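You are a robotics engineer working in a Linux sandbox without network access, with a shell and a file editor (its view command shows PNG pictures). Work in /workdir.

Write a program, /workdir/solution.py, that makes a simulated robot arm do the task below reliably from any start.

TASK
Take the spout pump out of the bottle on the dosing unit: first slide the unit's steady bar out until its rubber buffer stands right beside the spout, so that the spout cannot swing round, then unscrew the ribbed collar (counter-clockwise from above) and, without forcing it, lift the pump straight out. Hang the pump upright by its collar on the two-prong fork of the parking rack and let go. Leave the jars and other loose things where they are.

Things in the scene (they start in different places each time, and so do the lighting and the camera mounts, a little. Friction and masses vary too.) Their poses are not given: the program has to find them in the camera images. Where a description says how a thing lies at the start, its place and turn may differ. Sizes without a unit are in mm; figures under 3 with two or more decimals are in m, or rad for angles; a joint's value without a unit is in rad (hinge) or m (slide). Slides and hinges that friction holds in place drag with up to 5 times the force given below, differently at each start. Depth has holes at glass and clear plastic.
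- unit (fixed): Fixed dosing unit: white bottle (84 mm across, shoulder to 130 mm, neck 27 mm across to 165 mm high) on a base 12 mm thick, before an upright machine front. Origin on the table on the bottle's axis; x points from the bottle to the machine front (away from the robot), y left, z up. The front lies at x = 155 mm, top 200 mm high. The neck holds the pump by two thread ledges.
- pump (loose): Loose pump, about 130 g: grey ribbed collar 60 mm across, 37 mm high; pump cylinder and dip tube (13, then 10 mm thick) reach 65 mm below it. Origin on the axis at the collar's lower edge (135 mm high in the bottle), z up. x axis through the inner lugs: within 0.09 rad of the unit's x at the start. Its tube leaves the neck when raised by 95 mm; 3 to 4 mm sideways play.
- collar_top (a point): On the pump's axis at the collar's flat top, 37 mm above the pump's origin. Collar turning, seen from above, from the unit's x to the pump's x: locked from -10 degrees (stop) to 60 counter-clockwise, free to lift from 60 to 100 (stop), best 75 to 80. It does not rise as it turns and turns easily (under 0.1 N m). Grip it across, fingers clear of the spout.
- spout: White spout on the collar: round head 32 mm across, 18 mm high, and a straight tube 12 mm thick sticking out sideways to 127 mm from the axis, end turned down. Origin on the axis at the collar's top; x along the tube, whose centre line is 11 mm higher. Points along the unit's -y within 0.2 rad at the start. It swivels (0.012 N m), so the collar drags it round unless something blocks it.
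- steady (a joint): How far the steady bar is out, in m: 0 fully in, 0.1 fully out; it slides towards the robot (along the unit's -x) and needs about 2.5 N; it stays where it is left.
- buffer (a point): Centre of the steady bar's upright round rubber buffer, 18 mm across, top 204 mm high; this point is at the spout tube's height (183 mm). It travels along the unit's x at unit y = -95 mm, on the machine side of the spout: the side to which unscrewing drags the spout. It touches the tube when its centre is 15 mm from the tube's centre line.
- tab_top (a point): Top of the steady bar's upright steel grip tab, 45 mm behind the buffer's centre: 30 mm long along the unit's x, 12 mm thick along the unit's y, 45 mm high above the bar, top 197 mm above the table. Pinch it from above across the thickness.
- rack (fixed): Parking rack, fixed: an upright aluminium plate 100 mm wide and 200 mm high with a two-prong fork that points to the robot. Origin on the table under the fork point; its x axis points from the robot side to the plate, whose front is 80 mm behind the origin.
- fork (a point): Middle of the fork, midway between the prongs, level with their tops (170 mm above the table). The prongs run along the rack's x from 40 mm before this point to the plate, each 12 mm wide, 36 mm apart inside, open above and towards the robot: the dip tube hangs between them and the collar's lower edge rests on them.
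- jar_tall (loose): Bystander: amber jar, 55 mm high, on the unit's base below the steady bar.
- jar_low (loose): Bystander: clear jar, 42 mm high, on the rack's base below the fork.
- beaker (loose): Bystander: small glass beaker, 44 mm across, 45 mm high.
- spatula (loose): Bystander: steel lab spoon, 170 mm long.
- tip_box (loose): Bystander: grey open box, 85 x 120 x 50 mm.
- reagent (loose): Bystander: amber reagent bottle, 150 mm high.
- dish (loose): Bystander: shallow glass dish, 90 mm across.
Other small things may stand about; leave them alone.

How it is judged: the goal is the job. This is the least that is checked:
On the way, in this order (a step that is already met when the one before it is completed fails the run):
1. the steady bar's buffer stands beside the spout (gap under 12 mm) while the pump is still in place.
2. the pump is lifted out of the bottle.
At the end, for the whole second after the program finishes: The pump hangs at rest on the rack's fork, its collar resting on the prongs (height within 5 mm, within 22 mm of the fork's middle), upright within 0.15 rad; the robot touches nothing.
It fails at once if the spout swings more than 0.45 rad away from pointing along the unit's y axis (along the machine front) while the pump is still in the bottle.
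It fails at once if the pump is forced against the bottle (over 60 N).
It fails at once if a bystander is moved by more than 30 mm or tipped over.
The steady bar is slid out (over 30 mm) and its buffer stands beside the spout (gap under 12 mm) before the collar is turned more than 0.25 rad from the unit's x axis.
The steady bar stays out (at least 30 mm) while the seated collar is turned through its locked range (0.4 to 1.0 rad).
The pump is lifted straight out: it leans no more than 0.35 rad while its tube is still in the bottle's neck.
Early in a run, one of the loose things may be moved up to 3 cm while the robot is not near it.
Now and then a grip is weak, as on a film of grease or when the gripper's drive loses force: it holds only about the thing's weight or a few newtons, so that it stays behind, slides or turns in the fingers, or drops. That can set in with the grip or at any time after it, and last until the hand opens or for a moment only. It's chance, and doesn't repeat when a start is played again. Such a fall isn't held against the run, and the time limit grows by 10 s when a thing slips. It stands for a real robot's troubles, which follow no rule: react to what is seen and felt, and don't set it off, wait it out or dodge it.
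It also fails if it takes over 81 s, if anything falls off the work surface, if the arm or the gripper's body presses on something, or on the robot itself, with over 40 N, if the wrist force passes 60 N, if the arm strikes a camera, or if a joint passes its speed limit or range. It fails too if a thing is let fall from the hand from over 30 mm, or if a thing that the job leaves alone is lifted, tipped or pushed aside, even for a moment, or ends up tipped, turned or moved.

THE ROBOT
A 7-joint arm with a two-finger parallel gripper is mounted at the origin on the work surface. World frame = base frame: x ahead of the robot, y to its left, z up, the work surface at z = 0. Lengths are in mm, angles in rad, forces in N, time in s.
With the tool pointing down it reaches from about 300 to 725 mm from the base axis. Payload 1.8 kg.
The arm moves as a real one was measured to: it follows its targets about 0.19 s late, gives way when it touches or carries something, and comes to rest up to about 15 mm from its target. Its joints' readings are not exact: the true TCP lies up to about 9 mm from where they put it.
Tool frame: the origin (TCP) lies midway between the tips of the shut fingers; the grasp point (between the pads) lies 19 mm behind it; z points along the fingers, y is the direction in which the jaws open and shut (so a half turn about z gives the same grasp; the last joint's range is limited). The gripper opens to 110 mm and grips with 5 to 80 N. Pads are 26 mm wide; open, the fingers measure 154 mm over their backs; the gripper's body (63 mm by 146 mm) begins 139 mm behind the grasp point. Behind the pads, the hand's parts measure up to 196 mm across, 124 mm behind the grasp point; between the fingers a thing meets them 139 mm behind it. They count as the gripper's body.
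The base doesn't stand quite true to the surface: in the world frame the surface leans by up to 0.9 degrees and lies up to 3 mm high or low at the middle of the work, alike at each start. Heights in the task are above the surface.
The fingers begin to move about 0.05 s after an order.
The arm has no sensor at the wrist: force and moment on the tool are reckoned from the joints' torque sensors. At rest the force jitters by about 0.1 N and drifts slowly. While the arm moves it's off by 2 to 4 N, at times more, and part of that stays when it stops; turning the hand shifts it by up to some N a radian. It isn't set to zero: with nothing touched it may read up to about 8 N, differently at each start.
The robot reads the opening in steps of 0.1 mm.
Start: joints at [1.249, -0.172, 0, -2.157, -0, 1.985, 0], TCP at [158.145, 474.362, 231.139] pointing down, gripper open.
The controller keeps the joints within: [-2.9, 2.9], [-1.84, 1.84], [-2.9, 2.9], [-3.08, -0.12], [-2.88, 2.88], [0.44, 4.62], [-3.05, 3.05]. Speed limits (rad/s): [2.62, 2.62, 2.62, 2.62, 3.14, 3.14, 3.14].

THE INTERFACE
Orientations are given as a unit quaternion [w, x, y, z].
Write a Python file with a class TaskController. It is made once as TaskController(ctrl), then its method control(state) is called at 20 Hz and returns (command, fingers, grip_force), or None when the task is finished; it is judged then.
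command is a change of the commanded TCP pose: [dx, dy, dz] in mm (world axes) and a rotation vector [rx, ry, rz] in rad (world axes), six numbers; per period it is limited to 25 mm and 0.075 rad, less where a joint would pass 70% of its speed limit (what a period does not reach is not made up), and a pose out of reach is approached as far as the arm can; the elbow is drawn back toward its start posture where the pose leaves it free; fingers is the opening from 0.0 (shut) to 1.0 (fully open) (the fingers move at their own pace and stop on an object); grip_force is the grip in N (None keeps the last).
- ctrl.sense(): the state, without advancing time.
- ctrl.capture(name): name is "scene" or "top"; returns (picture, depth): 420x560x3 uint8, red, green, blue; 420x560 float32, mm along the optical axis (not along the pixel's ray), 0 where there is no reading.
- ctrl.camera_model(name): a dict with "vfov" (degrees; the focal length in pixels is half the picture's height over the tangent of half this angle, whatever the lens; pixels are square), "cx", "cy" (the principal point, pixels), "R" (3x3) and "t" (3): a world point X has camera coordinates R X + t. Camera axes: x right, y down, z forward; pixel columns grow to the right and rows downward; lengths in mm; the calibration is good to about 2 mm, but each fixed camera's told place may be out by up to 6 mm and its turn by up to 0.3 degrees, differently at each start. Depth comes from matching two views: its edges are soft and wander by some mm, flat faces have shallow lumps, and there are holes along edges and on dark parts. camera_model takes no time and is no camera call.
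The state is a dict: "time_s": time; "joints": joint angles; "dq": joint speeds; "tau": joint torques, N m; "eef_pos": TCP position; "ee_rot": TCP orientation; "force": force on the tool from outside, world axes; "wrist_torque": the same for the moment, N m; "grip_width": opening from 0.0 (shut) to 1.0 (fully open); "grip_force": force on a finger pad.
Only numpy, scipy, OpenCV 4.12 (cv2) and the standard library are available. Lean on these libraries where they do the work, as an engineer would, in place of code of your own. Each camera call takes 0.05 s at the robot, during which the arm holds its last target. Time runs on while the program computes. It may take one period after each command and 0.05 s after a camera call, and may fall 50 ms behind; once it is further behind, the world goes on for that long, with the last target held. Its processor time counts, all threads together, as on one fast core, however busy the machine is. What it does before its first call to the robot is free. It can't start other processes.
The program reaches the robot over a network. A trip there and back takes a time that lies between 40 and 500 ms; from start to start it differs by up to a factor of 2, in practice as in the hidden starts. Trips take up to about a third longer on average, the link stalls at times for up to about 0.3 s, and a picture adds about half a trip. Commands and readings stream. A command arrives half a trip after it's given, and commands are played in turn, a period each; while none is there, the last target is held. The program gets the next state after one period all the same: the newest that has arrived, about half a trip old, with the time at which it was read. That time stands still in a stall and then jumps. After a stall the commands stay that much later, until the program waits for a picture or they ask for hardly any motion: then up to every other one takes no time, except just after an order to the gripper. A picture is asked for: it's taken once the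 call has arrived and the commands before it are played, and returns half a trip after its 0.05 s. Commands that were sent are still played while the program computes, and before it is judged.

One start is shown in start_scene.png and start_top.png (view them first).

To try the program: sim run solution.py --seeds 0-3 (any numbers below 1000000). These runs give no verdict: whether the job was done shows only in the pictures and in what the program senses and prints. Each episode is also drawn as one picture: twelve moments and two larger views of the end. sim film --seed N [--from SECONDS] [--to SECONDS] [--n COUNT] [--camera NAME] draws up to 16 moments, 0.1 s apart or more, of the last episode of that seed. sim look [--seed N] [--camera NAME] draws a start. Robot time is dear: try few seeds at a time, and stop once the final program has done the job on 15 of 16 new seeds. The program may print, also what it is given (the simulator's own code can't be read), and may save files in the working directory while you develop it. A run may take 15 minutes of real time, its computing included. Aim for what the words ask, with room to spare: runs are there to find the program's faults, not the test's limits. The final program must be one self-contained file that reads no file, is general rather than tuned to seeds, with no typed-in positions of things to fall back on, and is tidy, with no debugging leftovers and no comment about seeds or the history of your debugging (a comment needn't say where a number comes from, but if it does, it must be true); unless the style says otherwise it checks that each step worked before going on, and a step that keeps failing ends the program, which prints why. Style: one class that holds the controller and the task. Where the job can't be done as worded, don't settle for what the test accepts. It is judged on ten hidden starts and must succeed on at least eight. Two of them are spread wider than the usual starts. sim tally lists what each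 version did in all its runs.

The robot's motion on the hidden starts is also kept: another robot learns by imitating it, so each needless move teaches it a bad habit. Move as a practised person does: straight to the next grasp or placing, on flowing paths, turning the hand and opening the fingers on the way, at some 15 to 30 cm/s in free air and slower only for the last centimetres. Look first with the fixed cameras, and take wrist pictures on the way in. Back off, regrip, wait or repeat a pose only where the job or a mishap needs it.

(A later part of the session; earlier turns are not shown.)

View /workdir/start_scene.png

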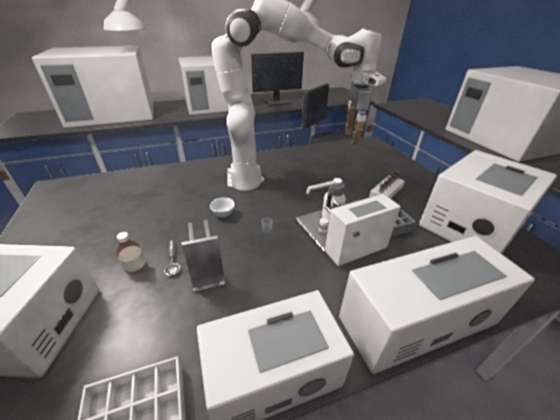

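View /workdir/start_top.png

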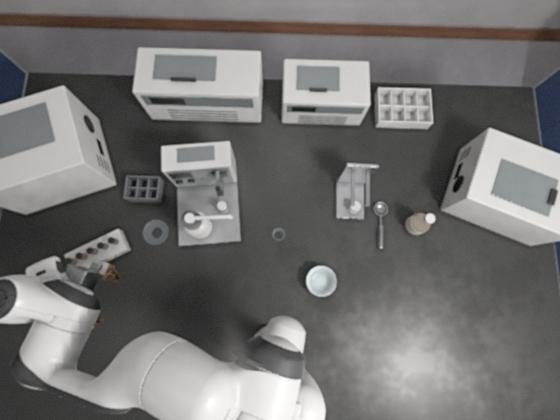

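```bash
cd /workdir; cp solution.py dev/sol_v1.py; cat > solution.py <<'E'
"""Take the spout pump out of the dosing unit's bottle and hang it on the parking rack.

The fixtures are found in both fixed cameras. Before each grasp or placing the scene camera
also finds the orange fingers, which ties the arm's readings to the picture.

Lengths are in mm and angles in rad. The "table frame" is the world as a camera sees it,
levelled on the work surface; the "arm frame" is the world as the joint readings give it.
A fixture's pose is (x, y, yaw). The hand's attitude is (lean x, lean y, yaw): it points down,
turned by the yaw, and is then tipped so that the wrist moves towards the lean.
"""
from collections import deque
from itertools import product

import cv2
import numpy as np
from scipy.ndimage import gaussian_filter1d, maximum_filter
from scipy.optimize import least_squares
from scipy.spatial import ConvexHull
from scipy.spatial.transform import Rotation

UP = np.array([0.0, 0.0, 1.0])

# The robot.
PERIOD = 0.05
FULL_OPENING = 110.0
ARM_REACH = 760.0
WRIST_BEHIND_TIPS = 340.0
WRIST_RANGE = (290.0, 680.0)        # from the base axis, with the hand tipped
LAG_RATE = 0.33                     # share of the way to its target that the arm covers in a period
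TRIM_RATE = 0.3
FREE, HELD = np.ones(6), np.zeros(6)    # in which directions the trim is learnt

# The unit, the pump and the rack, each in its own frame.
MACHINE = (155.0, 240.0, -140.0, 80.0)  # x and y range of the machine's top
BAR_Y = -95.0
TAB_TOP = 197.0
TAB_THICKNESS = 12.0
TAB_BEHIND_BUFFER = 45.0
TAB_PLACES = np.arange(28.0, 133.0, 0.5)
BUFFER_TOUCH = 15.0
COLLAR_SEAT = 135.0
COLLAR_WIDTH, COLLAR_HEIGHT = 60.0, 37.0
SPOUT_HEIGHT, SPOUT_REACH = 48.0, 127.0
FORK_HEIGHT = 170.0

# How the job is done.
FAST, BRISK = 280.0, 160.0
TURN_SPEED = 1.3
TRIES = 4
BUFFER_GAP, GAP_TOLERANCE = 2.5, 5.5
UNSCREW = np.radians(78)
TAB_OPENING, COLLAR_OPENING = 42.0, 90.0
TIPS_ABOVE_EDGE = 9.0               # fingertips above the collar's lower edge, with the hand upright
TIPPED_GRASP = (20.0, 9.0)          # with the hand tipped: height on the collar, fingertips past its axis
CARRY_HEIGHT = 330.0                # fingertips, with a fallen pump in the hand

# The plan view of the work surface.
CELL = 5.0
PLAN_ORIGIN = np.array([100.0, -620.0])
PLAN_SHAPE = (166, 248)
PLAN_POINTS = np.dstack([(np.dstack(np.indices(PLAN_SHAPE)) + 0.5) * CELL + PLAN_ORIGIN, np.zeros(PLAN_SHAPE)])


class TaskController:
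    class Failure(Exception):
        """A step that cannot be made to work."""

    def __init__(self, ctrl):
        cv2.setNumThreads(1)
        self.ctrl = ctrl
        self.unit_templates = self.turned_templates(self.unit_template, 60)
        self.rack_templates = self.turned_templates(self.rack_template, 26)
        self.cams = {}
        self.hand_seen = False
        self.opening, self.grip = FULL_OPENING, 20.0
        self.steps = self.task()

    def control(self, state):
        self.state = state
        try:
            return next(self.steps), self.opening / FULL_OPENING, self.grip
        except StopIteration:
            return None
        except self.Failure as reason:
            print(f"Stopped: {reason}.")
            return None

    # ---------------------------------------------------------------- the job

    def task(self):
        self.survey()
        self.start_servo()
        yield from self.set_steady_bar()
        fetch = self.fetch_from_bottle(by_feel=False)
        for _ in range(TRIES):
            hung = yield from fetch
            if hung is not None:
                yield from self.lower_onto_fork(hung)
            _, depth = yield from self.look()
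            if self.pump_stands_at(depth, self.place(self.rack, FORK_HEIGHT * UP)):
                print("The pump hangs on the fork.")
                return
            if self.pump_stands_at(depth, self.on_unit(0, 0, COLLAR_SEAT)):
                print("The pump is still in the bottle.")
                fetch = self.fetch_from_bottle(by_feel=True)
            else:
                print("The pump has fallen.")
                fetch = self.fetch_from_table()
        raise self.Failure(f"the pump is not on the fork after {TRIES} tries")

    def on_unit(self, x, y, z):
        return self.place(self.unit, [x, y, z])

    def sight_hand(self):
        """Look, and tie the arm frame to the picture; returns the picture and its depth."""
        for _ in range(TRIES):
            shot = yield from self.look()
            if self.find_hand(*shot):
                return shot
        raise self.Failure("the fingers are not to be seen")

    def set_steady_bar(self):
        """Slide the bar out to the spout; ends with the open hand above the collar."""
        goal = -BAR_Y * np.tan(self.spout) + (BUFFER_TOUCH + BUFFER_GAP) / np.cos(self.spout) + TAB_BEHIND_BUFFER
        for attempt in range(TRIES):
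            self.opening = TAB_OPENING
            pinch = self.on_unit(self.tab_x - 3, BAR_Y, TAB_TOP - 27)
            yield from self.move((pinch + (55 if attempt else 68) * UP, self.upright(self.unit[2]), FAST))
            yield from self.sight_hand()
            yield from self.move((pinch + 42 * UP, None, BRISK), (pinch, None, 100))
            yield from self.grasp(35, tolerance=4)
            if abs(self.width - TAB_THICKNESS) < 4.5:
                yield from self.drag(-self.heading(self.unit[2]), self.tab_x - goal)
            yield from self.release(TAB_OPENING)
            yield from self.move((self.raised(228), None, BRISK), (self.on_unit(0, 0, 214), self.collar_attitude(), BRISK),
                                 until=self.open_for_collar)
            self.tab_x = self.find_tab(*(yield from self.sight_hand()))
            if self.tab_x < goal + GAP_TOLERANCE:
                return
            print(f"The steady bar is {self.tab_x - goal:.0f} mm short.")
        raise self.Failure("the steady bar does not come out to the spout")

    def open_for_collar(self):
        if self.aim_at[2] > 215:
            self.opening = COLLAR_OPENING

    def collar_attitude(self):
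        """How to grip the collar so that both fingers stay clear of the spout throughout the turn."""
        yaw = self.unit[2] + self.spout + (np.pi - UNSCREW) / 2
        return self.upright(yaw if abs(self.last_joint(self.unit, yaw + UNSCREW)) < 2.88 else yaw - np.pi)

    def holds_collar(self):
        return abs(self.width - COLLAR_WIDTH) < 7

    def fetch_from_bottle(self, by_feel):
        """Unscrew the pump, lift it out and bring it above the fork.

        Returns the fingertips' place for hanging it, or None, with the hand open, if that failed.
        """
        seat = self.on_unit(0, 0, COLLAR_SEAT + TIPS_ABOVE_EDGE)
        yield from self.move((seat + 35 * UP, self.collar_attitude(), BRISK), (seat, None, 100))
        yield from self.grasp(14 if by_feel else 22, tolerance=3)
        seat_height, rest = self.aim_at[2], self.state["force"][2]
        if self.holds_collar() and (yield from self.unscrew(by_feel)):
            def trouble():
                if self.aim_at[2] > seat_height + 135:
                    self.free = FREE
                jammed = self.hand_at[2] < seat_height + 100 and rest - self.state["force"][2] > 14
                return jammed or not self.holds_collar()

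            self.grip, self.free = 40.0, np.array([1, 1, 0, 1, 1, 1])
            hung = self.place(self.rack, (FORK_HEIGHT + TIPS_ABOVE_EDGE) * UP)
            if not (yield from self.move((self.raised(seat_height + 165), None, BRISK), (hung + 120 * UP, self.rack_attitude(), FAST),
                                         (hung + 85 * UP, None, 110), until=trouble)):
                return hung
        if self.width > 20 and np.linalg.norm((self.aim_at - seat)[:2]) < 20:
            # Whatever part of the pump is still held is set back before it is let go.
            yield from self.move((self.raised(seat_height), None, 80), until=lambda: self.state["force"][2] - rest > 5)
            yield from self.wait(0.3)
        yield from self.release(COLLAR_OPENING)
        yield from self.move((self.raised(max(214, self.aim_at[2])), None, BRISK))
        return None

    def unscrew(self, by_feel):
        """Turn the held collar and pull lightly; True if the pump comes free in a sound grip.

        After a failed try the collar's turn is unknown, so it is turned by feel: under the pull, until it rises.
        """
        height, turned = self.aim_at[2], self.upright(self.hand[5] + UNSCREW)

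        def risen():
            return self.hand_at[2] > height + 8.5   # the locked thread has about 5 mm of play

        self.free = np.array([0, 0, 0, 0, 0, 1])
        if not by_feel:
            yield from self.move((self.aim_at, turned, 55))
            yield from self.wait(1.0, lambda: abs(self.hand[5] - turned[2]) < 0.3)
            self.aim[:2] = self.hand[:2]
        if self.state["grip_force"] < 0.6 * self.grip:
            print("The grip is weak.")
            return False
        free = yield from self.move((self.raised(height + 20), None, 55), (self.raised(height + 28), None, 14), until=risen)
        free = free or (yield from self.wait(0.4, risen))
        if by_feel and not free:
            free = (yield from self.move((self.aim_at, turned, 25), until=risen)) or (yield from self.wait(0.6, risen))
        return free and self.holds_collar()

    def rack_attitude(self):
        """The upright hand at the rack, turned no more than the spout and the last joint ask."""
        for turn in sorted(np.arange(-1.6, 1.61, 0.1), key=abs):
            spout, yaw = self.unit[2] + self.spout - np.pi / 2 + turn, self.aim[5] + turn
            if abs(self.last_joint(self.rack, yaw)) < 2.8 and self.spout_has_room(spout):
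                return self.upright(yaw)
        raise self.Failure("there is no room for the spout at the rack")

    def spout_has_room(self, spout):
        """Whether the turned-down end of a hanging pump's spout, with this heading, is away from tall things."""
        end = self.place(self.rack, [0, 0, 0]) + (SPOUT_REACH - 6) * self.heading(spout)
        return np.linalg.norm(self.tall_things - end, axis=1).min() > 35

    def lower_onto_fork(self, hung):
        """Lower the pump until the prongs carry it, let go and back away."""
        for _ in range(TRIES):
            yield from self.sight_hand()
            touched = yield from self.set_down(hung)
            if not self.holds_collar() or (touched and self.hand_at[2] < hung[2] + 32):
                break
            self.free = FREE
            yield from self.move((hung + 85 * UP, None, BRISK))
        else:
            raise self.Failure("the pump does not come to rest on the fork")
        yield from self.release(COLLAR_OPENING)
        yield from self.move((self.aim_at + 75 * self.towards_wrist(self.aim[3:]), None, BRISK))

    def set_down(self, target):
        """Lower the held pump, slowly near the target, until something carries it; True if so."""
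        rest = self.state["force"][2]

        def ended():
            return self.state["force"][2] - rest > 3.5 or not self.holds_collar()

        touched = yield from self.move((target + 14 * UP, None, 120), (target - 18 * UP, None, 30), until=ended)
        self.free = HELD
        touched = touched or (yield from self.wait(0.6, ended))
        self.give_way()
        yield from self.wait(0.15)
        return touched

    # ---------------------------------------------------------------- a fallen pump

    def fetch_from_table(self):
        """Pick the pump up from its side and bring it, upright, above the fork; returns like fetch_from_bottle.

        The hand grips it tipped towards the spout's head, and is then as little tipped when the pump is upright.
        A pump that cannot be gripped like that where it lies is first laid down elsewhere.
        """
        aside = self.home * [1, np.sign(self.aim_at[1]), 0] + CARRY_HEIGHT * UP
        yield from self.move((self.raised(CARRY_HEIGHT), None, BRISK), (aside, self.upright(np.arctan2(aside[1], aside[0])), FAST))
        collar, axis, side = self.find_fallen_pump(*(yield from self.look("top")))
        plan = self.plan_righting(collar, axis, side)
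        if plan is None:
            spot, new_axis, plan = self.find_spot(collar, side)
            attitude, new_attitude = min(([self.upright(axis + k * np.pi), self.upright(new_axis + k * np.pi + j * 2 * np.pi)]
                                          for k, j in product(range(-2, 3), (-1, 0, 1))),
                                         key=lambda pair: max(abs(self.last_joint(collar, pair[0][2])), abs(self.last_joint(spot, pair[1][2]))))
            if not self.hand_has_room(self.tips_for(collar, attitude), attitude):
                raise self.Failure("the fallen pump is out of reach")
            if not (yield from self.pick_up(collar, attitude)):
                return None
            tips = self.tips_for(spot, new_attitude)
            yield from self.move((self.raised(CARRY_HEIGHT), None, FAST), (tips * [1, 1, 0] + CARRY_HEIGHT * UP, new_attitude, FAST),
                                 (tips + 70 * UP, None, FAST))
            yield from self.wait(0.4)
            yield from self.set_down(tips)
            yield from self.release(COLLAR_OPENING)
            collar = spot
        attitude, hang_attitude = plan
        if not (yield from self.pick_up(collar, attitude)):
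            return None
        hung = self.tips_for(self.place(self.rack, (FORK_HEIGHT + TIPPED_GRASP[0]) * UP), hang_attitude)
        if (yield from self.move((self.raised(CARRY_HEIGHT), None, FAST), (hung * [1, 1, 0] + CARRY_HEIGHT * UP, hang_attitude, 55, ),
                                 (hung + 85 * UP, None, 110), until=lambda: not self.holds_collar())):
            yield from self.release(COLLAR_OPENING)
            return None
        return hung

    def pick_up(self, collar, attitude):
        """Grip the lying pump's collar from above; if it is missed, open and rise again."""
        tips = self.tips_for(collar, attitude)
        self.opening = COLLAR_OPENING
        if np.linalg.norm((self.aim_at - tips)[:2]) > 40:
            yield from self.move((tips * [1, 1, 0] + 260 * UP, attitude, FAST))
            self.find_hand(*(yield from self.look()))
        else:
            yield from self.move((self.aim_at + 60 * UP, None, BRISK), (tips + 75 * UP, attitude, BRISK))
        yield from self.move((tips + 60 * UP, None, BRISK), (tips, None, 70))
        yield from self.grasp(40, tolerance=3)
        held = self.holds_collar()
        if not held:
            yield from self.release(COLLAR_OPENING)
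            yield from self.move((self.raised(CARRY_HEIGHT), None, FAST))
        self.free = FREE
        return held

    def tips_for(self, collar, attitude):
        """The fingertips' place for a grasp through this point of the pump's axis."""
        return collar - TIPPED_GRASP[1] * self.towards_wrist(attitude)

    def plan_righting(self, collar, axis, side):
        """Attitudes for gripping a lying pump and for hanging it, or None if there are none."""
        for lean, swing, flip in product(np.radians([45, 55, 35]), sorted(np.radians(np.arange(-100, 101, 20)), key=abs), (0, np.pi)):
            towards = self.rack[2] + np.pi + swing
            fork = self.place(self.rack, FORK_HEIGHT * UP)
            grasp = self.tipped(collar, lean, axis, axis + flip)
            hang = self.tipped(fork, np.pi / 2 - lean, towards, towards + flip + np.pi)
            if (grasp is not None and hang is not None and self.spout_has_room(towards - side * np.pi / 2)
                    and self.hand_has_room(self.tips_for(collar, grasp), grasp)):
                return grasp, hang
        return None

    def tipped(self, at, lean, towards, yaw):
        """The attitude with this lean and yaw (up to full turns), or None if the arm cannot take it there."""
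        wrist = at + WRIST_BEHIND_TIPS * np.sin(lean) * self.heading(towards)
        yaw += 2 * np.pi * np.round(self.last_joint(wrist, yaw) / (2 * np.pi))
        if WRIST_RANGE[0] < np.hypot(*wrist[:2]) < WRIST_RANGE[1] and abs(self.last_joint(wrist, yaw)) < 2.3:
            return np.append(lean * self.heading(towards)[:2], yaw)
        return None

    def find_spot(self, collar, side):
        """The nearest free place and heading in which a lying pump can be righted, with the plan for that."""
        body = np.vstack([self.block(np.arange(-85, 46, 10), (-30, 0, 30), [10]), self.block([28], side * np.arange(0, 131, 10), [10])])
        spots = PLAN_POINTS[::8, ::8].reshape(-1, 3) + COLLAR_WIDTH / 2 * UP
        spots = spots[(abs(np.hypot(*spots.T[:2]) - 480) < 130) & (spots[:, 0] > 250) & (abs(spots[:, 1]) < 400)]
        for spot, turn in product(sorted(spots, key=lambda spot: np.linalg.norm(spot - collar)), (np.pi / 2, -np.pi / 2, np.pi)):
            axis = np.arctan2(spot[1], spot[0]) + turn
            if self.is_clear(self.place([*spot[:2], axis], body)):
                plan = self.plan_righting(spot, axis, side)
                if plan is not None:
                    return spot, axis, plan
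        raise self.Failure("there is no room to right the fallen pump")

    def hand_has_room(self, tips, attitude):
        fingers = [self.block((-13, 13), (COLLAR_OPENING / 2 + min(3 - z / 2, 43)) * np.array([-1, 1]), [z]) for z in range(0, -141, -10)]
        body = self.block((-32, 32), np.arange(-75, 76, 15), np.arange(-158, -240, -20))
        wrist = self.block(np.arange(-90, 91, 20), np.arange(-90, 91, 20), np.arange(-250, -420, -20))
        return self.is_clear(self.turn_of(attitude).apply(np.vstack([*fingers, body, wrist])) + tips)

    def is_clear(self, points):
        """Whether points lie above everything that stands on the table."""
        rows, columns = np.clip(self.cells(points), 0, np.array(PLAN_SHAPE) - 1).T
        return ((self.obstacles[rows, columns] == 0) | (self.obstacles[rows, columns] < points[:, 2] - 5)).all()

    # ---------------------------------------------------------------- moving

    @property
    def width(self):
        return self.state["grip_width"] * FULL_OPENING

    @property
    def hand(self):
        """The hand's place in the arm frame and its attitude, as read."""
        turn = self.tilt.inv() * Rotation.from_quat(self.state["ee_rot"], scalar_first=True)
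        back = turn.apply(-UP)
        lean = back[:2] / np.sinc(np.arccos(min(back[2], 1.0)) / np.pi)
        twist = (turn.inv() * self.turn_of([*lean, self.aim[5]])).as_rotvec()[2]
        return np.r_[self.state["eef_pos"], lean, self.aim[5] + twist]

    @property
    def hand_at(self):
        """The fingertips' middle in the table frame."""
        return self.tilt.inv().apply(self.state["eef_pos"] - self.shift)

    @property
    def aim_at(self):
        """Where the fingertips are meant to be, in the table frame."""
        return self.tilt.inv().apply(self.aim[:3] - self.shift)

    def raised(self, height):
        return np.append(self.aim_at[:2], height)

    @staticmethod
    def heading(angle):
        return np.stack([np.cos(angle), np.sin(angle), np.zeros(np.shape(angle))], -1)

    @staticmethod
    def upright(yaw):
        return np.array([0.0, 0.0, yaw])

    @staticmethod
    def turn_of(attitude):
        return Rotation.from_rotvec([-attitude[1], attitude[0], 0.0]) * Rotation.from_euler("xz", [np.pi, attitude[2]])

    def towards_wrist(self, attitude):
        return self.turn_of(attitude).apply(-UP)

    @staticmethod
    def last_joint(wrist, yaw):
        """About where the last joint stands with the wrist above this place."""
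        return np.arctan2(wrist[1], wrist[0]) - yaw

    def start_servo(self):
        self.aim = np.zeros(6)
        self.aim, self.home = self.hand, self.hand_at
        self.sent, self.trim, self.free = self.aim.copy(), np.zeros(6), FREE
        self.forget_commands()

    def forget_commands(self):
        """Start the model of the arm's lag afresh, with the arm at rest on its last target."""
        self.in_flight = deque([self.sent] * round((self.trip + 0.11) / PERIOD))
        self.model, self.lately = self.sent, np.zeros(6)
        self.read_at = self.state["time_s"]

    def step(self):
        """One period: follow the aim, trimmed by what friction and loads keep the arm from it.

        The trim is the difference between a model of the lagging arm and its readings. It is not
        learnt along a fast motion, where timing errors swamp it, nor where a held thing guides the hand.
        """
        advance = LAG_RATE * (self.in_flight.popleft() - self.model)
        self.model, self.lately = self.model + advance, 0.75 * self.lately + 0.4 * advance
        if self.state["time_s"] > self.read_at:
            self.read_at = self.state["time_s"]
            change = self.free * (self.model - self.hand - self.trim)
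            for part, slow, limit in ((slice(0, 3), 1.2, 20.0), (slice(3, 6), 0.008, 0.06)):
                motion = self.lately[part]
                change[part] -= motion * (motion @ change[part]) / (motion @ motion + slow ** 2)
                self.trim[part] += TRIM_RATE * self.free[part] * change[part]
                self.trim[part] /= max(1.0, np.linalg.norm(self.trim[part]) / limit)
        change = self.aim + self.trim - self.sent
        change /= max(1.0, np.linalg.norm(change[:3]) / 22, np.linalg.norm(change[3:]) / 0.072)
        before, self.sent = self.sent, self.sent + change
        self.in_flight.append(self.sent)
        spin = (self.turn_of(self.sent[3:]) * self.turn_of(before[3:]).inv()).as_rotvec()
        yield np.r_[change[:3], self.tilt.apply(spin)]

    def move(self, *legs, until=lambda: False):
        """Run legs (target, attitude, speed) as one path with rounded corners; True if `until` ended it.

        An attitude of None keeps the one before. In a slow leg the hand also turns slowly.
        """
        points, spans = [self.aim.copy()], []
        for target, attitude, speed in legs:
            points.append(np.r_[self.tilt.apply(target) + self.shift, points[-1][3:] if attitude is None else attitude])
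            way, spin = np.linalg.norm(np.reshape(points[-1] - points[-2], (2, 3)), axis=1)
            turn_speed = min(TURN_SPEED, speed / 60) / (2 if np.any(points[-1][3:5]) else 1)
            spans.append(max(way / speed, spin / turn_speed, 0.2))
        velocities = np.diff(points, axis=0) / np.array(spans)[:, None]
        changes = np.diff(np.pad(velocities, ((1, 1), (0, 0))), axis=0)
        room = np.minimum(np.r_[spans, np.inf], np.r_[np.inf, spans])
        blends = np.minimum(0.25 + np.linalg.norm(changes[:, :3], axis=1) / 900, 1.2 * room)
        corners = np.cumsum([blends[0] / 2, *spans])
        for time in np.arange(PERIOD, corners[-1] + blends[-1] / 2 + PERIOD, PERIOD):
            self.aim = points[0] + self.ramped(time - corners + blends / 2, blends) @ changes
            yield from self.step()
            if until():
                return True
        return False

    @staticmethod
    def ramped(time, ramp):
        """The way covered by a speed that rises smoothly from 0 to 1 within `ramp` seconds."""
        share = np.clip(time / ramp, 0.0, 1.0)
        return ramp * (share - np.sin(np.pi * share) / np.pi) / 2 + np.maximum(time - ramp, 0.0)

    def wait(self, seconds, until=lambda: False):
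        """Hold the aim for so many seconds; True if `until` ended it."""
        for _ in range(round(seconds / PERIOD)):
            if until():
                return True
            yield from self.step()
        return until()

    def look(self, name="scene"):
        """A picture and its depth, taken as soon as the arm has caught up with its commands."""
        free, self.free = self.free, HELD
        yield from self.wait(0.25)
        shot = self.ctrl.capture(name)
        self.state, self.free = self.ctrl.sense(), free
        self.forget_commands()
        return shot

    def grasp(self, grip, tolerance):
        """Shut the fingers once the hand has arrived, and let the thing guide the hand."""
        yield from self.wait(1.5, lambda: np.linalg.norm(self.aim[:3] - self.state["eef_pos"]) < tolerance)
        self.free, self.opening, self.grip = HELD, 0.0, grip
        self.latency, before = 0.0, self.width
        while self.width > before - 1 and self.latency < 0.8:
            self.latency += PERIOD
            yield from self.step()
        yield from self.wait(0.6, lambda: self.state["grip_force"] > 0.7 * grip)
        yield from self.wait(0.1)
        self.give_way()

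    def give_way(self):
        """Take the hand's place as the aim, which unloads it."""
        self.aim[:3] = self.state["eef_pos"]

    def release(self, opening):
        self.opening = opening
        yield from self.wait(0.2)
        self.free = FREE

    def drag(self, direction, distance):
        """Pull a held slide along. The arm gives way to the drag, so the aim has to run ahead.

        The aim advances by a share of the way that is left, less the advances that the readings cannot show yet.
        """
        direction, start = self.tilt.apply(direction), self.state["eef_pos"].copy()
        unseen = deque([0.0], maxlen=round((self.latency + 0.3) / PERIOD))
        for _ in range(round(5.5 / PERIOD)):
            left = distance - (self.state["eef_pos"] - start) @ direction
            bent = (self.aim[:3] - self.state["eef_pos"]) @ direction - sum(unseen)
            if left < 2.5 or bent > 55:
                break
            unseen.append(np.clip(max(0.2 * (left - sum(unseen)), 0.3), unseen[-1] - 1, min(unseen[-1] + 0.75, 4)))
            self.aim[:3] += unseen[-1] * direction
            yield from self.step()
        # Unbend the arm, or it would spring away when the fingers open.
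        for place in np.linspace(self.aim[:3], self.state["eef_pos"] + 3 * direction, 6)[1:]:
            self.aim[:3] = place
            yield from self.step()
        yield from self.wait(0.15)

    # ---------------------------------------------------------------- finding things

    def survey(self):
        """Find the work surface, the unit, the rack, the spout and the steady bar."""
        started = self.state["time_s"]
        shots = {name: self.ctrl.capture(name) for name in ("top", "scene")}
        self.state = self.ctrl.sense()
        self.trip = np.clip(((self.state["time_s"] - started) / 2 - 0.05) / 1.4, 0.04, 0.5)
        planes = [self.level_camera(name, depth) for name, (_, depth) in shots.items()]
        grey = {name: self.grey(picture) for name, (picture, _) in shots.items()}
        self.first_depth = shots["top"][1]

        heights = self.height_map(self.cloud("top", self.first_depth))
        tall = ((heights > 150) & (heights < 220)).astype(np.float32)
        unit = self.match_plan(tall, self.unit_templates, "dosing unit")
        x, y, _ = np.moveaxis(self.local(unit, PLAN_POINTS), -1, 0)
        rack = self.match_plan(tall * ~self.within(x, y, -50, 255, -150, 90), self.rack_templates, "parking rack")
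        self.tall_things = PLAN_POINTS[(heights > 150) & ~self.within(x, y, -50, 50, -140, 50)
                                       | self.within(x, y, *MACHINE) | self.within(x, y, -10, 155, BAR_Y - 10, BAR_Y + 10)]
        unit = self.fit_edges("top", grey["top"], self.unit_edges("top"), unit, 8)
        rack = self.fit_edges("top", grey["top"], self.rack_edges("top"), rack, 8)
        self.spout = self.find_spout(grey["top"], self.first_depth, unit)
        self.tab_x = TAB_PLACES[np.where(TAB_PLACES > 95, self.tab_contrast("top", grey["top"], unit), -np.inf).argmax()]

        # The hand is measured in the scene camera, so the fixtures are placed in its table frame.
        self.unit = self.fit_edges("scene", grey["scene"], self.unit_edges("scene"), unit, 20)
        self.unit[2] = (self.unit[2] + unit[2]) / 2
        self.top_to_scene = np.append(self.unit[:2] - unit[:2], 0.0)
        self.rack = rack + self.top_to_scene
        seen = self.fit_edges("scene", grey["scene"], self.rack_edges("scene"), self.rack, 4)
        across = self.heading(rack[2] + np.pi / 2)
        self.rack += across * (across @ (seen - self.rack)) / 2

        # Until the hand has been seen, the mean of the two cameras is the best guess.
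        self.tilt, self.shift = self.plane_pose(np.mean(planes, axis=0))
        self.shift -= self.top_to_scene / 2

    def level_camera(self, name, depth):
        """Fit the work surface, z = a x + b y + c, and keep the camera's model in its table frame."""
        cam = self.cams[name] = dict(self.ctrl.camera_model(name))
        cam["f"] = depth.shape[0] / 2 / np.tan(np.radians(cam["vfov"]) / 2)
        points = self.cloud(name, depth, step=3)
        x, y, z = points.T
        points = points[(abs(z) < 25) & self.within(x, y, 150, 800, -450, 450)]
        rows = np.c_[points[:, :2], np.ones(len(points))]
        flat = np.ones(len(points), bool)
        for _ in range(8):
            plane = np.linalg.lstsq(rows[flat], points[flat, 2], rcond=None)[0]
            height = points[:, 2] - rows @ plane
            flat = abs(height) < 2.5 * height[flat].std()
        tilt, shift = self.plane_pose(plane)
        cam["t"] = cam["t"] + cam["R"] @ shift
        cam["R"] = cam["R"] @ tilt.as_matrix()
        return plane

    @staticmethod
    def plane_pose(plane):
        """Rotation and shift that take z = 0 to the plane."""
        a, b, c = plane
        return Rotation.from_rotvec([b, -a, 0.0]), c * UP

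    def unit_template(self, x, y):
        """Parts of the plan that the unit fills, and parts that it leaves empty."""
        radius = np.hypot(x, y)
        beside = self.within(x, y, 115, 240, -160, 100) & ~self.within(x, y, 150, 240, -145, 85) & (abs(y - BAR_Y) > 20)
        return (radius < 35, self.within(x, y, *MACHINE)), ((radius > 45) & (radius < 70) & (y > -30), beside)

    def rack_template(self, x, y):
        """Parts of the plan that the rack fills, and parts that it leaves empty."""
        y = abs(y)
        tips, roots, plate = (self.within(x, y, *part) for part in ((-40, 20, 18, 30), (20, 75, 18, 30), (74, 88, -1, 50)))
        beside = self.within(x, y, -60, 65, -1, 13) | self.within(x, y, -60, 65, 36, 60)
        ends = self.within(x, y, 97, 115, -1, 60) | self.within(x, y, -60, -45, -1, 60)
        return (tips, roots, plate), (beside, ends)

    @staticmethod
    def turned_templates(template, half):
        x, y = np.mgrid[-half:half + 1, -half:half + 1] * CELL
        kernels = []
        for yaw in np.arange(-0.63, 0.64, 0.07):
            c, s = np.cos(yaw), np.sin(yaw)
            filled, empty = (np.mean([part / part.sum() for part in parts], axis=0) for parts in template(c * x + s * y, c * y - s * x))
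            kernels.append((yaw, (filled - empty).astype(np.float32)))
        return kernels

    def match_plan(self, plan, templates, what):
        """A fixture's rough pose, from the plan of what is about as tall as it."""
        scores = np.array([cv2.filter2D(plan, -1, kernel, borderType=cv2.BORDER_CONSTANT) for _, kernel in templates])
        scores[:, np.linalg.norm(PLAN_POINTS, axis=-1) > ARM_REACH] = 0.0
        turn, row, column = np.unravel_index(scores.argmax(), scores.shape)
        if scores.max() < 0.35:
            raise self.Failure(f"the {what} is not to be seen")
        return np.append(PLAN_POINTS[row, column, :2], templates[turn][0])

    def unit_edges(self, name):
        """Edges that a camera sees: the machine's top, its lid, the spout's head and the base."""
        edges = [self.rectangle(*MACHINE, 200), self.rectangle(178.5, 228.5, -90, 30, 201),
                 self.outline(16 * self.heading(np.linspace(-0.9, 4.0, 16))[:, :2], 190)]
        if name == "top":
            edges.append(self.outline([(140, 80), (-60, 80), (-60, -140), (60, -140)], 12))
        return np.vstack(edges)

    def rack_edges(self, name):
        """Edges that a camera sees: the plate's top, the prongs and the base."""
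        edges = [self.rectangle(80, 92, -50, 50, 200)]
        edges += [self.outline([(40, y - 6), (-40, y - 6), (-40, y + 6), (40, y + 6)], FORK_HEIGHT) for y in (-24, 24)]
        if name == "top":
            edges.append(self.outline([(70, 50), (-50, 50), (-50, -50), (70, -50)], 10))
        return np.vstack(edges)

    def fit_edges(self, name, grey, edges, pose, search):
        """Refine a fixture's pose so that its edges lie on the picture's; it may be `search` mm off."""
        def pixels(at):
            return self.project(name, self.place(at, edges[:, :3]))

        along = self.project(name, self.place(pose, edges[:, :3] + edges[:, 3:])) - pixels(pose)
        across = along[:, ::-1] * [1, -1] / np.linalg.norm(along, axis=1, keepdims=True)

        def contrast(at):
            return abs(self.sample(grey, at + 0.75 * across) - self.sample(grey, at - 0.75 * across))

        steps = np.arange(-search, search + 1, 2.0)
        shifts = self.block(steps, steps, [0])
        shifted = self.project(name, self.place(pose, edges[:, :3]) + shifts[:, None])
        pose = pose + shifts[np.sqrt(contrast(shifted)).mean(axis=1).argmax()]
        for reach in (2.5, 1.5, 1.2):
            offsets = np.arange(-reach, reach + 0.01, 0.1)
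            start = pixels(pose)
            strength = contrast(start + offsets[:, None, None] * across)
            best, peak = strength.argmax(axis=0), strength.max(axis=0)
            weight = np.sqrt(np.minimum(peak / 25, 1)) * (best > 0) * (best < len(offsets) - 1) * (peak > 6)
            found = start + offsets[best, None] * across
            pose = least_squares(lambda at: weight * ((pixels(at) - found) * across).sum(axis=1), pose,
                                 loss="cauchy", f_scale=0.4, x_scale=[1, 1, 0.01], xtol=1e-4).x
        return pose

    def tube_contrast(self, grey, lines):
        """For each line of points, how much it looks like a bright tube in the top camera (at most 2)."""
        across = np.cross(UP, lines[:, -1:] - lines[:, :1])
        across /= np.linalg.norm(across, axis=-1, keepdims=True)
        outer_left, left, right, outer_right = (self.sample(grey, self.project("top", lines + offset * across))
                                                for offset in (8.5, 3.5, -3.5, -8.5))
        return (np.tanh((left - outer_left) / 30) + np.tanh((right - outer_right) / 30)).mean(axis=1)

    def find_spout(self, grey, depth, unit):
        """The spout's turn from the unit's -y: roughly from the depth, then from the picture."""
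        turns = np.arange(-0.4, 0.4, 0.004)
        lines = self.heading(turns - np.pi / 2)[:, None] * np.arange(45.0, 118.0, 3.0)[:, None]
        lines = self.place(unit, lines + (COLLAR_SEAT + SPOUT_HEIGHT) * UP)
        seen = self.sample_depth(depth, self.project("top", lines))
        raised = np.where(seen == 0, 0.5, abs(seen - self.distance("top", lines)) < 60).mean(axis=1)
        roughly = turns[gaussian_filter1d(raised, 8).argmax()]
        return turns[np.where(abs(turns - roughly) < 0.09, self.tube_contrast(grey, lines), -np.inf).argmax()]

    def along_bar(self, unit, points):
        """Points given relative to the table below the tab's middle, for each possible place of the tab."""
        return self.place(unit, points + TAB_PLACES[:, None, None] * [1, 0, 0] + [0, BAR_Y, 0])

    def bar_brightness(self, name, grey, unit, points):
        return np.log(self.sample(grey, self.project(name, self.along_bar(unit, points))).clip(0) + 20).mean(axis=1)

    def tab_contrast(self, name, grey, unit):
        """For each possible place of the tab, how much its top looks like a bright oblong."""
        def brightness(xs, ys):
            return self.bar_brightness(name, grey, unit, self.block(xs, ys, [TAB_TOP]))

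        length, middle = np.arange(-12, 13, 3), (-2, 0, 2)
        return (brightness(length, middle) - brightness(length, (-10, 10))
                + brightness((-12, -10, 10, 12), middle) - brightness((-21, -19, 19, 21), middle))

    def find_tab(self, picture, depth):
        """The tab's x on the unit, from the depth and brightness of tab and buffer in the scene camera."""
        def depth_fit(points):
            points = self.along_bar(self.unit, points)
            seen = self.sample_depth(depth, self.project("scene", points))
            return np.where(seen == 0, 0.15, np.exp(-(seen - self.distance("scene", points) - 2) ** 2 / 50)).mean(axis=1)

        grey = self.grey(picture)
        x, y, _ = self.local(self.unit, self.eye("scene")) - [30, BAR_Y, 0]
        buffer = self.place([-TAB_BEHIND_BUFFER, 0, np.arctan2(y, x)], self.block([9], (-2, 0, 2), (191, 194, 197, 200)))
        tab_end = self.block((-12, -9, -6), (-2, 0, 2), [TAB_TOP])
        blackness = self.bar_brightness("scene", grey, self.unit, tab_end) - self.bar_brightness("scene", grey, self.unit, buffer)
        score = (depth_fit(self.block([15], (-2, 0, 2), np.arange(160, 193, 4))) + depth_fit(buffer)
                 + 0.7 * blackness + 0.25 * self.tab_contrast("scene", grey, self.unit))
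        return TAB_PLACES[gaussian_filter1d(score, 4).argmax()]

    def pump_stands_at(self, depth, origin):
        """Whether the scene camera sees the collar and the spout's head, upright, at this place."""
        solids = [self.post(COLLAR_WIDTH / 2, 0, COLLAR_HEIGHT) + origin, self.post(16, COLLAR_HEIGHT, COLLAR_HEIGHT + 18) + origin]
        return np.mean(abs(self.depth_errors(depth, solids)) < 16) > 0.5

    def find_fallen_pump(self, picture, depth):
        """The grasp point on the lying pump's axis, the axis' heading and the spout's side (1: left of it).

        The collar is a new lump in the top camera's depth, and the two tubes are bright lines beside it.
        Also maps the obstacles around it.
        """
        grey, pixels = self.grey(picture), np.dstack(np.indices(depth.shape)[::-1])
        points = self.rays("top", pixels) * depth[..., None] + self.eye("top")
        new = (depth > 0) & (self.first_depth - depth > 20) & (abs(points[..., 2] - 65) < 25)
        count, lumps = cv2.connectedComponents(cv2.morphologyEx(new.astype(np.uint8), cv2.MORPH_OPEN, np.ones((4, 4))))
        best = (0.9, None)
        for lump in (points[lumps == label] for label in range(1, count)):
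            height = np.percentile(lump[:, 2], 80) - COLLAR_WIDTH / 2
            middle = np.append(np.median(lump[lump[:, 2] > height + 20, :2], axis=0), height)
            for side in (-1, 1):
                fits = self.block([middle[0]], [middle[1]], np.arange(0, 2 * np.pi, 0.05))
                for step in (2.0, 1.0, None):
                    scores = self.lying_pump_contrast(grey, fits, height, side)
                    x, y, axis = fits[scores.argmax()]
                    if step:
                        fits = self.block(*(value + np.arange(-4, 5) * step * scale for value, scale in ((x, 1), (y, 1), (axis, 0.015))))
                if scores.max() > best[0]:
                    best = (scores.max(), (np.array([x, y, height]), axis, side))
        if best[1] is None:
            raise self.Failure("the fallen pump is not to be seen lying on the table")
        collar, axis, side = best[1]

        # Glass gives no depth; its holes count as things of a beaker's height.
        glass = cv2.morphologyEx((depth == 0).astype(np.uint8), cv2.MORPH_OPEN, np.ones((2, 2))) > 0
        rays = self.rays("top", pixels[glass])
        points = np.vstack([points[depth > 0], self.eye("top") + rays * (45 - self.eye("top")[2]) / rays[:, 2:]])
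        x, y, _ = self.local([*collar[:2], axis], points).T
        own = (self.within(x, y, -100, 48, -18, 18) | self.within(x, y, -32, 50, -44, 44) | self.within(x, y * side, 0, 48, 0, 140))
        heights = self.height_map(points[~own | (points[:, 2] > collar[2] + 45)] + self.top_to_scene)
        self.obstacles = maximum_filter(np.where(heights > 10, heights, 0), 5)
        return collar + self.top_to_scene, axis, side

    def lying_pump_contrast(self, grey, fits, height, side):
        """For each (x, y, axis heading) of the grasp point, how well the dip tube and the spout show."""
        middle = np.c_[fits[:, :2], np.full(len(fits), height)][:, None]
        up, sideways = self.heading(fits[:, 2:]), side * self.heading(fits[:, 2:] + np.pi / 2)
        dip_tube = middle - up * (TIPPED_GRASP[0] + np.arange(10.0, 61.0, 5.0))[:, None]
        sloping = sideways * 0.98 - UP * 0.19   # the spout's end rests on the table
        spout = middle + up * (SPOUT_HEIGHT - TIPPED_GRASP[0]) + sloping * np.arange(30.0, 116.0, 8.0)[:, None]
        return (self.tube_contrast(grey, dip_tube) + self.tube_contrast(grey, spout)) / 2

    def hand_solids(self):
        """In the table frame: the four orange parts of the fingers, their two grey brackets and the body."""
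        wedge = [(0, 0), (2.5, 0), (40, -80), (39, -124), (0, -124)]
        orange, grey = [], []
        for side in (-1, 1):
            orange.append(np.array([(x, side * (self.width / 2 + y), z) for x in (-13, 13) for y, z in wedge]))
            orange.append(self.block((-13, 13), side * (self.width / 2 + np.array([0, 11])), (-124, -140)))
            grey.append(self.block((-16.5, 16.5), side * (self.width / 2 + np.array([11, 43])), (-124, -146)))
        turn = self.turn_of(self.hand[3:])
        return [turn.apply(solid) + self.hand_at for solid in (*orange, *grey, self.block((-25, 25), (-73, 73), (-155, -228)))]

    def find_hand(self, picture, depth):
        """Correct the arm frame by where the scene camera sees the fingers; False if it does not."""
        cam, solids = self.cams["scene"], self.hand_solids()
        fingers = np.vstack(solids[:4])
        middle = fingers.mean(axis=0)
        distance = self.distance("scene", middle)

        # The orange outline gives the direction in which the fingers lie ...
        reach = 14
        part = self.render(solids, self.window(fingers, 4, fine=2))[1]
        shape = cv2.resize(((part >= 0) & (part < 4)).astype(np.float32), None, fx=0.5, fy=0.5, interpolation=cv2.INTER_AREA)
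        orange = np.clip(picture[..., 0].astype(np.float32) - picture[..., 2], 0, 40)
        scores = cv2.matchTemplate(self.sample(orange, self.window(fingers, 4 + reach)),
                                   cv2.GaussianBlur(shape, (0, 0), 1.6), cv2.TM_CCOEFF_NORMED)
        _, score, _, peak = cv2.minMaxLoc(cv2.resize(scores, None, fx=8, fy=8, interpolation=cv2.INTER_CUBIC))
        error = np.append((np.array(peak) + 0.5) / 8 - 0.5 - reach, 0.0) @ cam["R"] * distance / cam["f"]

        # ... and their depth gives the distance.
        farther = self.depth_errors(depth, [solid + error for solid in solids[:-1]])
        farther = farther[abs(farther) < 35]
        if score < 0.7 or len(farther) < 40:
            return False
        error += (middle + error - self.eye("scene")) / distance * np.median(farther)
        if self.hand_seen:
            error[2] /= 2   # the height is the least certain, and is averaged with earlier sightings
        self.shift, self.hand_seen = self.shift - self.tilt.apply(error), True
        return True

    # ---------------------------------------------------------------- geometry and pictures

    @staticmethod
    def place(pose, points):
        """Points given in a fixture's frame, in the table frame."""
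        return np.asarray(points, float) @ Rotation.from_rotvec(pose[2] * UP).as_matrix().T + [pose[0], pose[1], 0.0]

    @staticmethod
    def local(pose, points):
        """Points of the table frame in a fixture's frame."""
        return (points - np.array([pose[0], pose[1], 0.0])) @ Rotation.from_rotvec(pose[2] * UP).as_matrix()

    @staticmethod
    def within(x, y, x0, x1, y0, y1):
        return (x > x0) & (x < x1) & (y > y0) & (y < y1)

    @staticmethod
    def block(xs, ys, zs):
        return np.array(list(product(xs, ys, zs)), float)

    def post(self, radius, low, high):
        ring = radius * self.heading(np.arange(12) * np.pi / 6)
        return np.vstack([ring + low * UP, ring + high * UP])

    @staticmethod
    def outline(corners, z):
        """Points and directions along a level polyline, about 6 mm apart."""
        corners = np.c_[corners, np.full(len(corners), z)]
        rows = []
        for a, b in zip(corners, corners[1:]):
            length = np.linalg.norm(b - a)
            count = max(1, round(length / 6))
            rows += [np.r_[a + (b - a) * (i + 0.5) / count, (b - a) / length] for i in range(count)]
        return np.array(rows)

    def rectangle(self, x0, x1, y0, y1, z):
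        return self.outline([(x0, y0), (x1, y0), (x1, y1), (x0, y1), (x0, y0)], z)

    @staticmethod
    def cells(points):
        return np.floor((points[:, :2] - PLAN_ORIGIN) / CELL).astype(int)

    def height_map(self, points):
        """The highest point in each cell of the plan."""
        cells = self.cells(points)
        inside = ((cells >= 0) & (cells < PLAN_SHAPE)).all(axis=1)
        heights = np.zeros(PLAN_SHAPE)
        np.maximum.at(heights, tuple(cells[inside].T), points[inside, 2])
        return heights

    def eye(self, name):
        return -self.cams[name]["R"].T @ self.cams[name]["t"]

    def rays(self, name, pixels):
        """Directions through pixels, scaled to a depth of 1."""
        cam = self.cams[name]
        return (pixels - [cam["cx"], cam["cy"]]) / cam["f"] @ cam["R"][:2] + cam["R"][2]

    def cloud(self, name, depth, step=1):
        rows, columns = (step * index for index in np.nonzero(depth[::step, ::step]))
        return self.rays(name, np.c_[columns, rows]) * depth[rows, columns, None] + self.eye(name)

    def project(self, name, points):
        cam = self.cams[name]
        seen = points @ cam["R"].T + cam["t"]
        return seen[..., :2] / seen[..., 2:] * cam["f"] + [cam["cx"], cam["cy"]]

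    def distance(self, name, points):
        """The depth at which a camera sees points."""
        return points @ self.cams[name]["R"][2] + self.cams[name]["t"][2]

    @staticmethod
    def grey(picture):
        return cv2.cvtColor(picture, cv2.COLOR_RGB2GRAY).astype(np.float32)

    @staticmethod
    def sample(image, pixels):
        return cv2.remap(image, pixels.astype(np.float32), None, cv2.INTER_CUBIC, borderMode=cv2.BORDER_REPLICATE)

    @staticmethod
    def sample_depth(depth, pixels):
        return cv2.remap(depth, pixels.astype(np.float32), None, cv2.INTER_NEAREST)

    def window(self, points, margin, fine=1):
        """The scene camera's pixels in the box around some points, each split `fine` times both ways."""
        pixels = self.project("scene", points)
        low, high = np.floor(pixels.min(axis=0)) - margin, np.ceil(pixels.max(axis=0)) + margin
        return np.dstack(np.meshgrid(*(np.arange(a - 0.5, b + 0.5, 1 / fine) + 0.5 / fine for a, b in zip(low, high))))

    def render(self, solids, pixels):
        """For pixels of the scene camera, the depth of the nearest convex solid and its index (-1 for none)."""
        rays, depths = self.rays("scene", pixels).astype(np.float32), []
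        for corners in solids:
            faces = np.unique(ConvexHull(corners - self.eye("scene")).equations.round(4), axis=0).astype(np.float32)
            facing = np.tensordot(faces[:, :3], rays, (1, -1)) + 1e-9
            hits = -faces[:, 3, None, None] / facing
            enter = np.where(facing < 0, hits, -np.inf).max(axis=0)
            depths.append(np.where(enter < np.where(facing > 0, hits, np.inf).min(axis=0), enter, np.inf))
        depth = np.min(depths, axis=0)
        return depth, np.where(np.isfinite(depth), np.argmin(depths, axis=0), -1)

    def depth_errors(self, depth, solids):
        """By how much the scene camera's depth exceeds that of the solids, away from their outline."""
        pixels = self.window(np.vstack(solids), 2)
        expected, _ = self.render(solids, pixels)
        inner = cv2.erode(np.isfinite(expected).astype(np.uint8), np.ones((5, 5)), borderValue=0) > 0
        return (self.sample_depth(depth, pixels) - expected)[inner]
E
cat > dev/off.py <<'E'
import sys,time; sys.path.insert(0,'/workdir')
from v import *
import solution as S
from scipy.spatial.transform import Rotation as Ro
np.set_printoptions(precision=2,suppress=True,linewidth=220)
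class Fake:
    def __init__(s,d,i=0): s.d=d; s.i=i
    def capture(s,n): return s.d[n][s.i]
    def camera_model(s,n): return s.d[n+'_m']
    def sense(s): return dict(s.d['st'],time_s=.5)
def make(d,i=0):
    c=S.TaskController(Fake(d,i)); c.state=dict(d['st'],time_s=0); t=time.process_time(); c.survey(); c.start_servo(); c.T=time.process_time()-t; return c
def loadrun(tag):
    r=pickle.load(open('/workdir/data/run_%s.pkl'%tag,'rb'))
    d={'top_m':r['models']['top'],'scene_m':r['models']['scene'],'top':[r['pics'][0]['shot']],'scene':[r['pics'][1]['shot']],'st':r['log'][0]['st']}
    return r,make(d)
E
cat > dev/o4.py <<'E'
from off import *
for k in range(12):
    c=make(load(k)); print(k,c.unit,c.rack,'%.3f %.1f %.2f'%(c.spout,c.tab_x,c.T),c.aim,c.shift)
for tag in ('16430','93225','43832'):
    r,c=loadrun(tag); p=r['pics'][3]; c.state=p['st']; c.shift=p['shift']; c.hand_seen=True; c.aim[5]=1; print(c.find_hand(*p['shot']),c.shift,r['pics'][4]['shift'],c.find_tab(*p['shot']),c.pump_stands_at(p['shot'][1],c.on_unit(0,0,135)))
ims=[]
for tag in ('d91547','d76335','d43825','d40689','d48812'):
    r,c=loadrun(tag); shot=r['pics'][-1]['shot']; t=time.time()
    try: col,ax,side=c.find_fallen_pump(*shot)
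    except c.Failure as e: print(tag,e); continue
    t1=time.time(); plan=c.plan_righting(col,ax,side); t2=time.time()
    p=col-c.top_to_scene
    print(tag,col,'%.2f'%ax,side,c.lying_pump_contrast(c.grey(shot[0]),np.array([[p[0],p[1],ax]]),p[2],side),plan,'%.2f %.2f'%(t1-t,t2-t1))
    if plan is None: print('   spot',c.find_spot(col,side),'%.2f'%(time.time()-t2),c.hand_has_room(c.tips_for(col,c.upright(ax)),c.upright(ax)))
    q=c.project('top',p); v,u=np.mgrid[q[1]-45:q[1]+45:.25,q[0]-45:q[0]+45:.25]; im=c.sample(shot[0],np.dstack([u,v]))[...,::-1].copy()
    pts=c.place([p[0],p[1],ax],[[x,0,p[2]] for x in range(-85,36,10)]+[[28,side*y*.98,p[2]-.19*y] for y in range(20,128,10)]+[[x,y,p[2]] for x in(-20,17) for y in(-30,30)])
    for P in c.project('top',pts): cv2.circle(im,tuple(((P-q+45)*4).astype(int)),1,(0,0,255),-1)
    W=c.local([p[0],p[1],ax],c.cloud('top',shot[1])); print('   z along axis',[round(np.percentile(W[(abs(W[:,0]-x)<4)&(abs(W[:,1])<7),2],80)) if ((abs(W[:,0]-x)<4)&(abs(W[:,1])<7)).any() else None for x in range(-80,40,8)])
    ims.append(np.vstack([im,cv2.resize(zcol(c.obstacles,c.obstacles,0,200)[::-1,::-1],(360,241))]))
cv2.imwrite('/workdir/dev/a.png',np.hstack(ims))
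E
OMP_NUM_THREADS=1 OPENBLAS_NUM_THREADS=1 python3 dev/o4.py
```

View /workdir/dev/a.png

```text
0 [ 395.13 -273.72    0.18] [565.85 308.17  -0.04] 0.048 128.5 0.77 [158.68 474.78 231.98   0.01   0.01   1.25] [-2.89  5.02 -8.66]
1 [352.42 232.54  -0.16] [579.81 -69.88  -0.17] 0.032 127.5 1.14 [158.67 474.79 231.99   0.02   0.01   1.25] [ 5.03 -2.41 -8.33]
2 [ 434.89 -147.44    0.03] [381.49 232.24  -0.13] 0.056 127.5 0.92 [158.68 474.78 231.99   0.01  -0.     1.25] [-1.21 -1.39 -7.35]
3 [388.29 258.01  -0.2 ] [435.98 -52.82   0.09] -0.024 124.5 0.72 [158.68 474.77 231.99   0.01   0.01   1.25] [ 3.59 -0.6  -1.27]
4 [466.21 -54.59  -0.11] [508.49 112.74   0.13] -0.012 129.0 0.65 [158.68 474.76 231.98   0.01   0.     1.25] [  2.89  -2.45 -10.83]
5 [427.68 -73.7   -0.09] [439.19 264.7   -0.18] 0.108 126.0 0.52 [158.67 474.77 231.98   0.01   0.     1.25] [-0.2   1.12 -7.86]
6 [397.58 289.07  -0.17] [ 557.67 -232.17   -0.13] 0.036 124.0 0.67 [158.68 474.78 231.99   0.01   0.     1.25] [-0.11  0.04 -4.84]
7 [533.34 251.25  -0.05] [ 434.07 -223.68   -0.06] 0.024 126.0 0.82 [158.69 474.78 231.99   0.01  -0.     1.25] [-3.24 -0.42 -5.56]
8 [419.93 209.07   0.11] [ 523.29 -127.07   -0.05] -0.140 127.0 0.72 [158.69 474.79 232.     0.02  -0.     1.25] [ -0.81  -2.47 -11.72]
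9 [ 514.24 -197.37    0.11] [566.23 220.85   0.16] 0.008 124.5 0.63 [158.67 474.8  232.01   0.01   0.     1.25] [ 4.25 -0.07 -6.65]
10 [369.02 306.61  -0.19] [ 497.04 -255.58   -0.14] -0.012 128.5 0.59 [158.68 474.77 231.98   0.01   0.     1.25] [ 0.15  1.24 -8.64]
11 [461.3  263.25  -0.14] [561.77 -96.94   0.14] 0.064 124.5 0.64 [158.68 474.78 231.99   0.02   0.     1.25] [ -0.95  -1.31 -11.75]
True [ 9.5  -9.68 -4.9 ] [ 9.56 -9.7  -4.88] 58.0 True
True [ 0.72 -0.88 -1.54] [ 0.79 -0.9  -1.52] 56.5 True
True [ 8.11 -6.17 -4.29] [ 8.16 -6.17 -4.27] 75.0 True
d91547 [ 196.72 -202.5    26.07] 4.80 -1 [1.96] (array([ 0.07, -0.78, -1.48]), array([-0.78,  0.03, -0.04])) 0.13 0.00
   z along axis [7, 24, 25, 20, 24, 27, 29, 31, 55, 58, 59, 56, 57, 51, 41]
d76335 [668.22 276.67  31.08] 2.88 -1 [1.12] None 0.13 0.08
   spot (array([422.5,  62.5,  30. ]), np.float64(-1.4239324256172317), (array([ 0.09, -0.6 , -1.42]), array([-0.85,  0.45, -0.48]))) 0.58 False
   z along axis [12, 11, 11, 14, 14, 17, 26, 46, 55, 58, 56, 47, 31, 0, 2]
d43825 [507.46  17.61  28.58] 1.44 1 [1.98] None 0.13 0.09
   spot (array([502.5,  22.5,  30. ]), np.float64(3.1863388850444085), (array([-0.61, -0.03,  0.04]), array([-0.94, -0.21, -2.92]))) 0.01 True
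   z along axis [21, 27, 23, 25, 28, 28, 29, 34, 54, 60, 60, 57, 54, 46, 39]
d40689 [ 237.85 -101.37   30.48] -0.01 -1 [2.] None 0.08 0.03
Traceback (most recent call last):
  File "/workdir/dev/o4.py", line 14, in <module>
    if plan is None: print('   spot',c.find_spot(col,side),'%.2f'%(time.time()-t2),c.hand_has_room(c.tips_for(col,c.upright(ax)),c.upright(ax)))
                                     ~~~~~~~~~~~^^^^^^^^^^
  File "/workdir/solution.py", line 340, in find_spot
    raise self.Failure("there is no room to right the fallen pump")
solution.TaskController.Failure: there is no room to right the fallen pump
```

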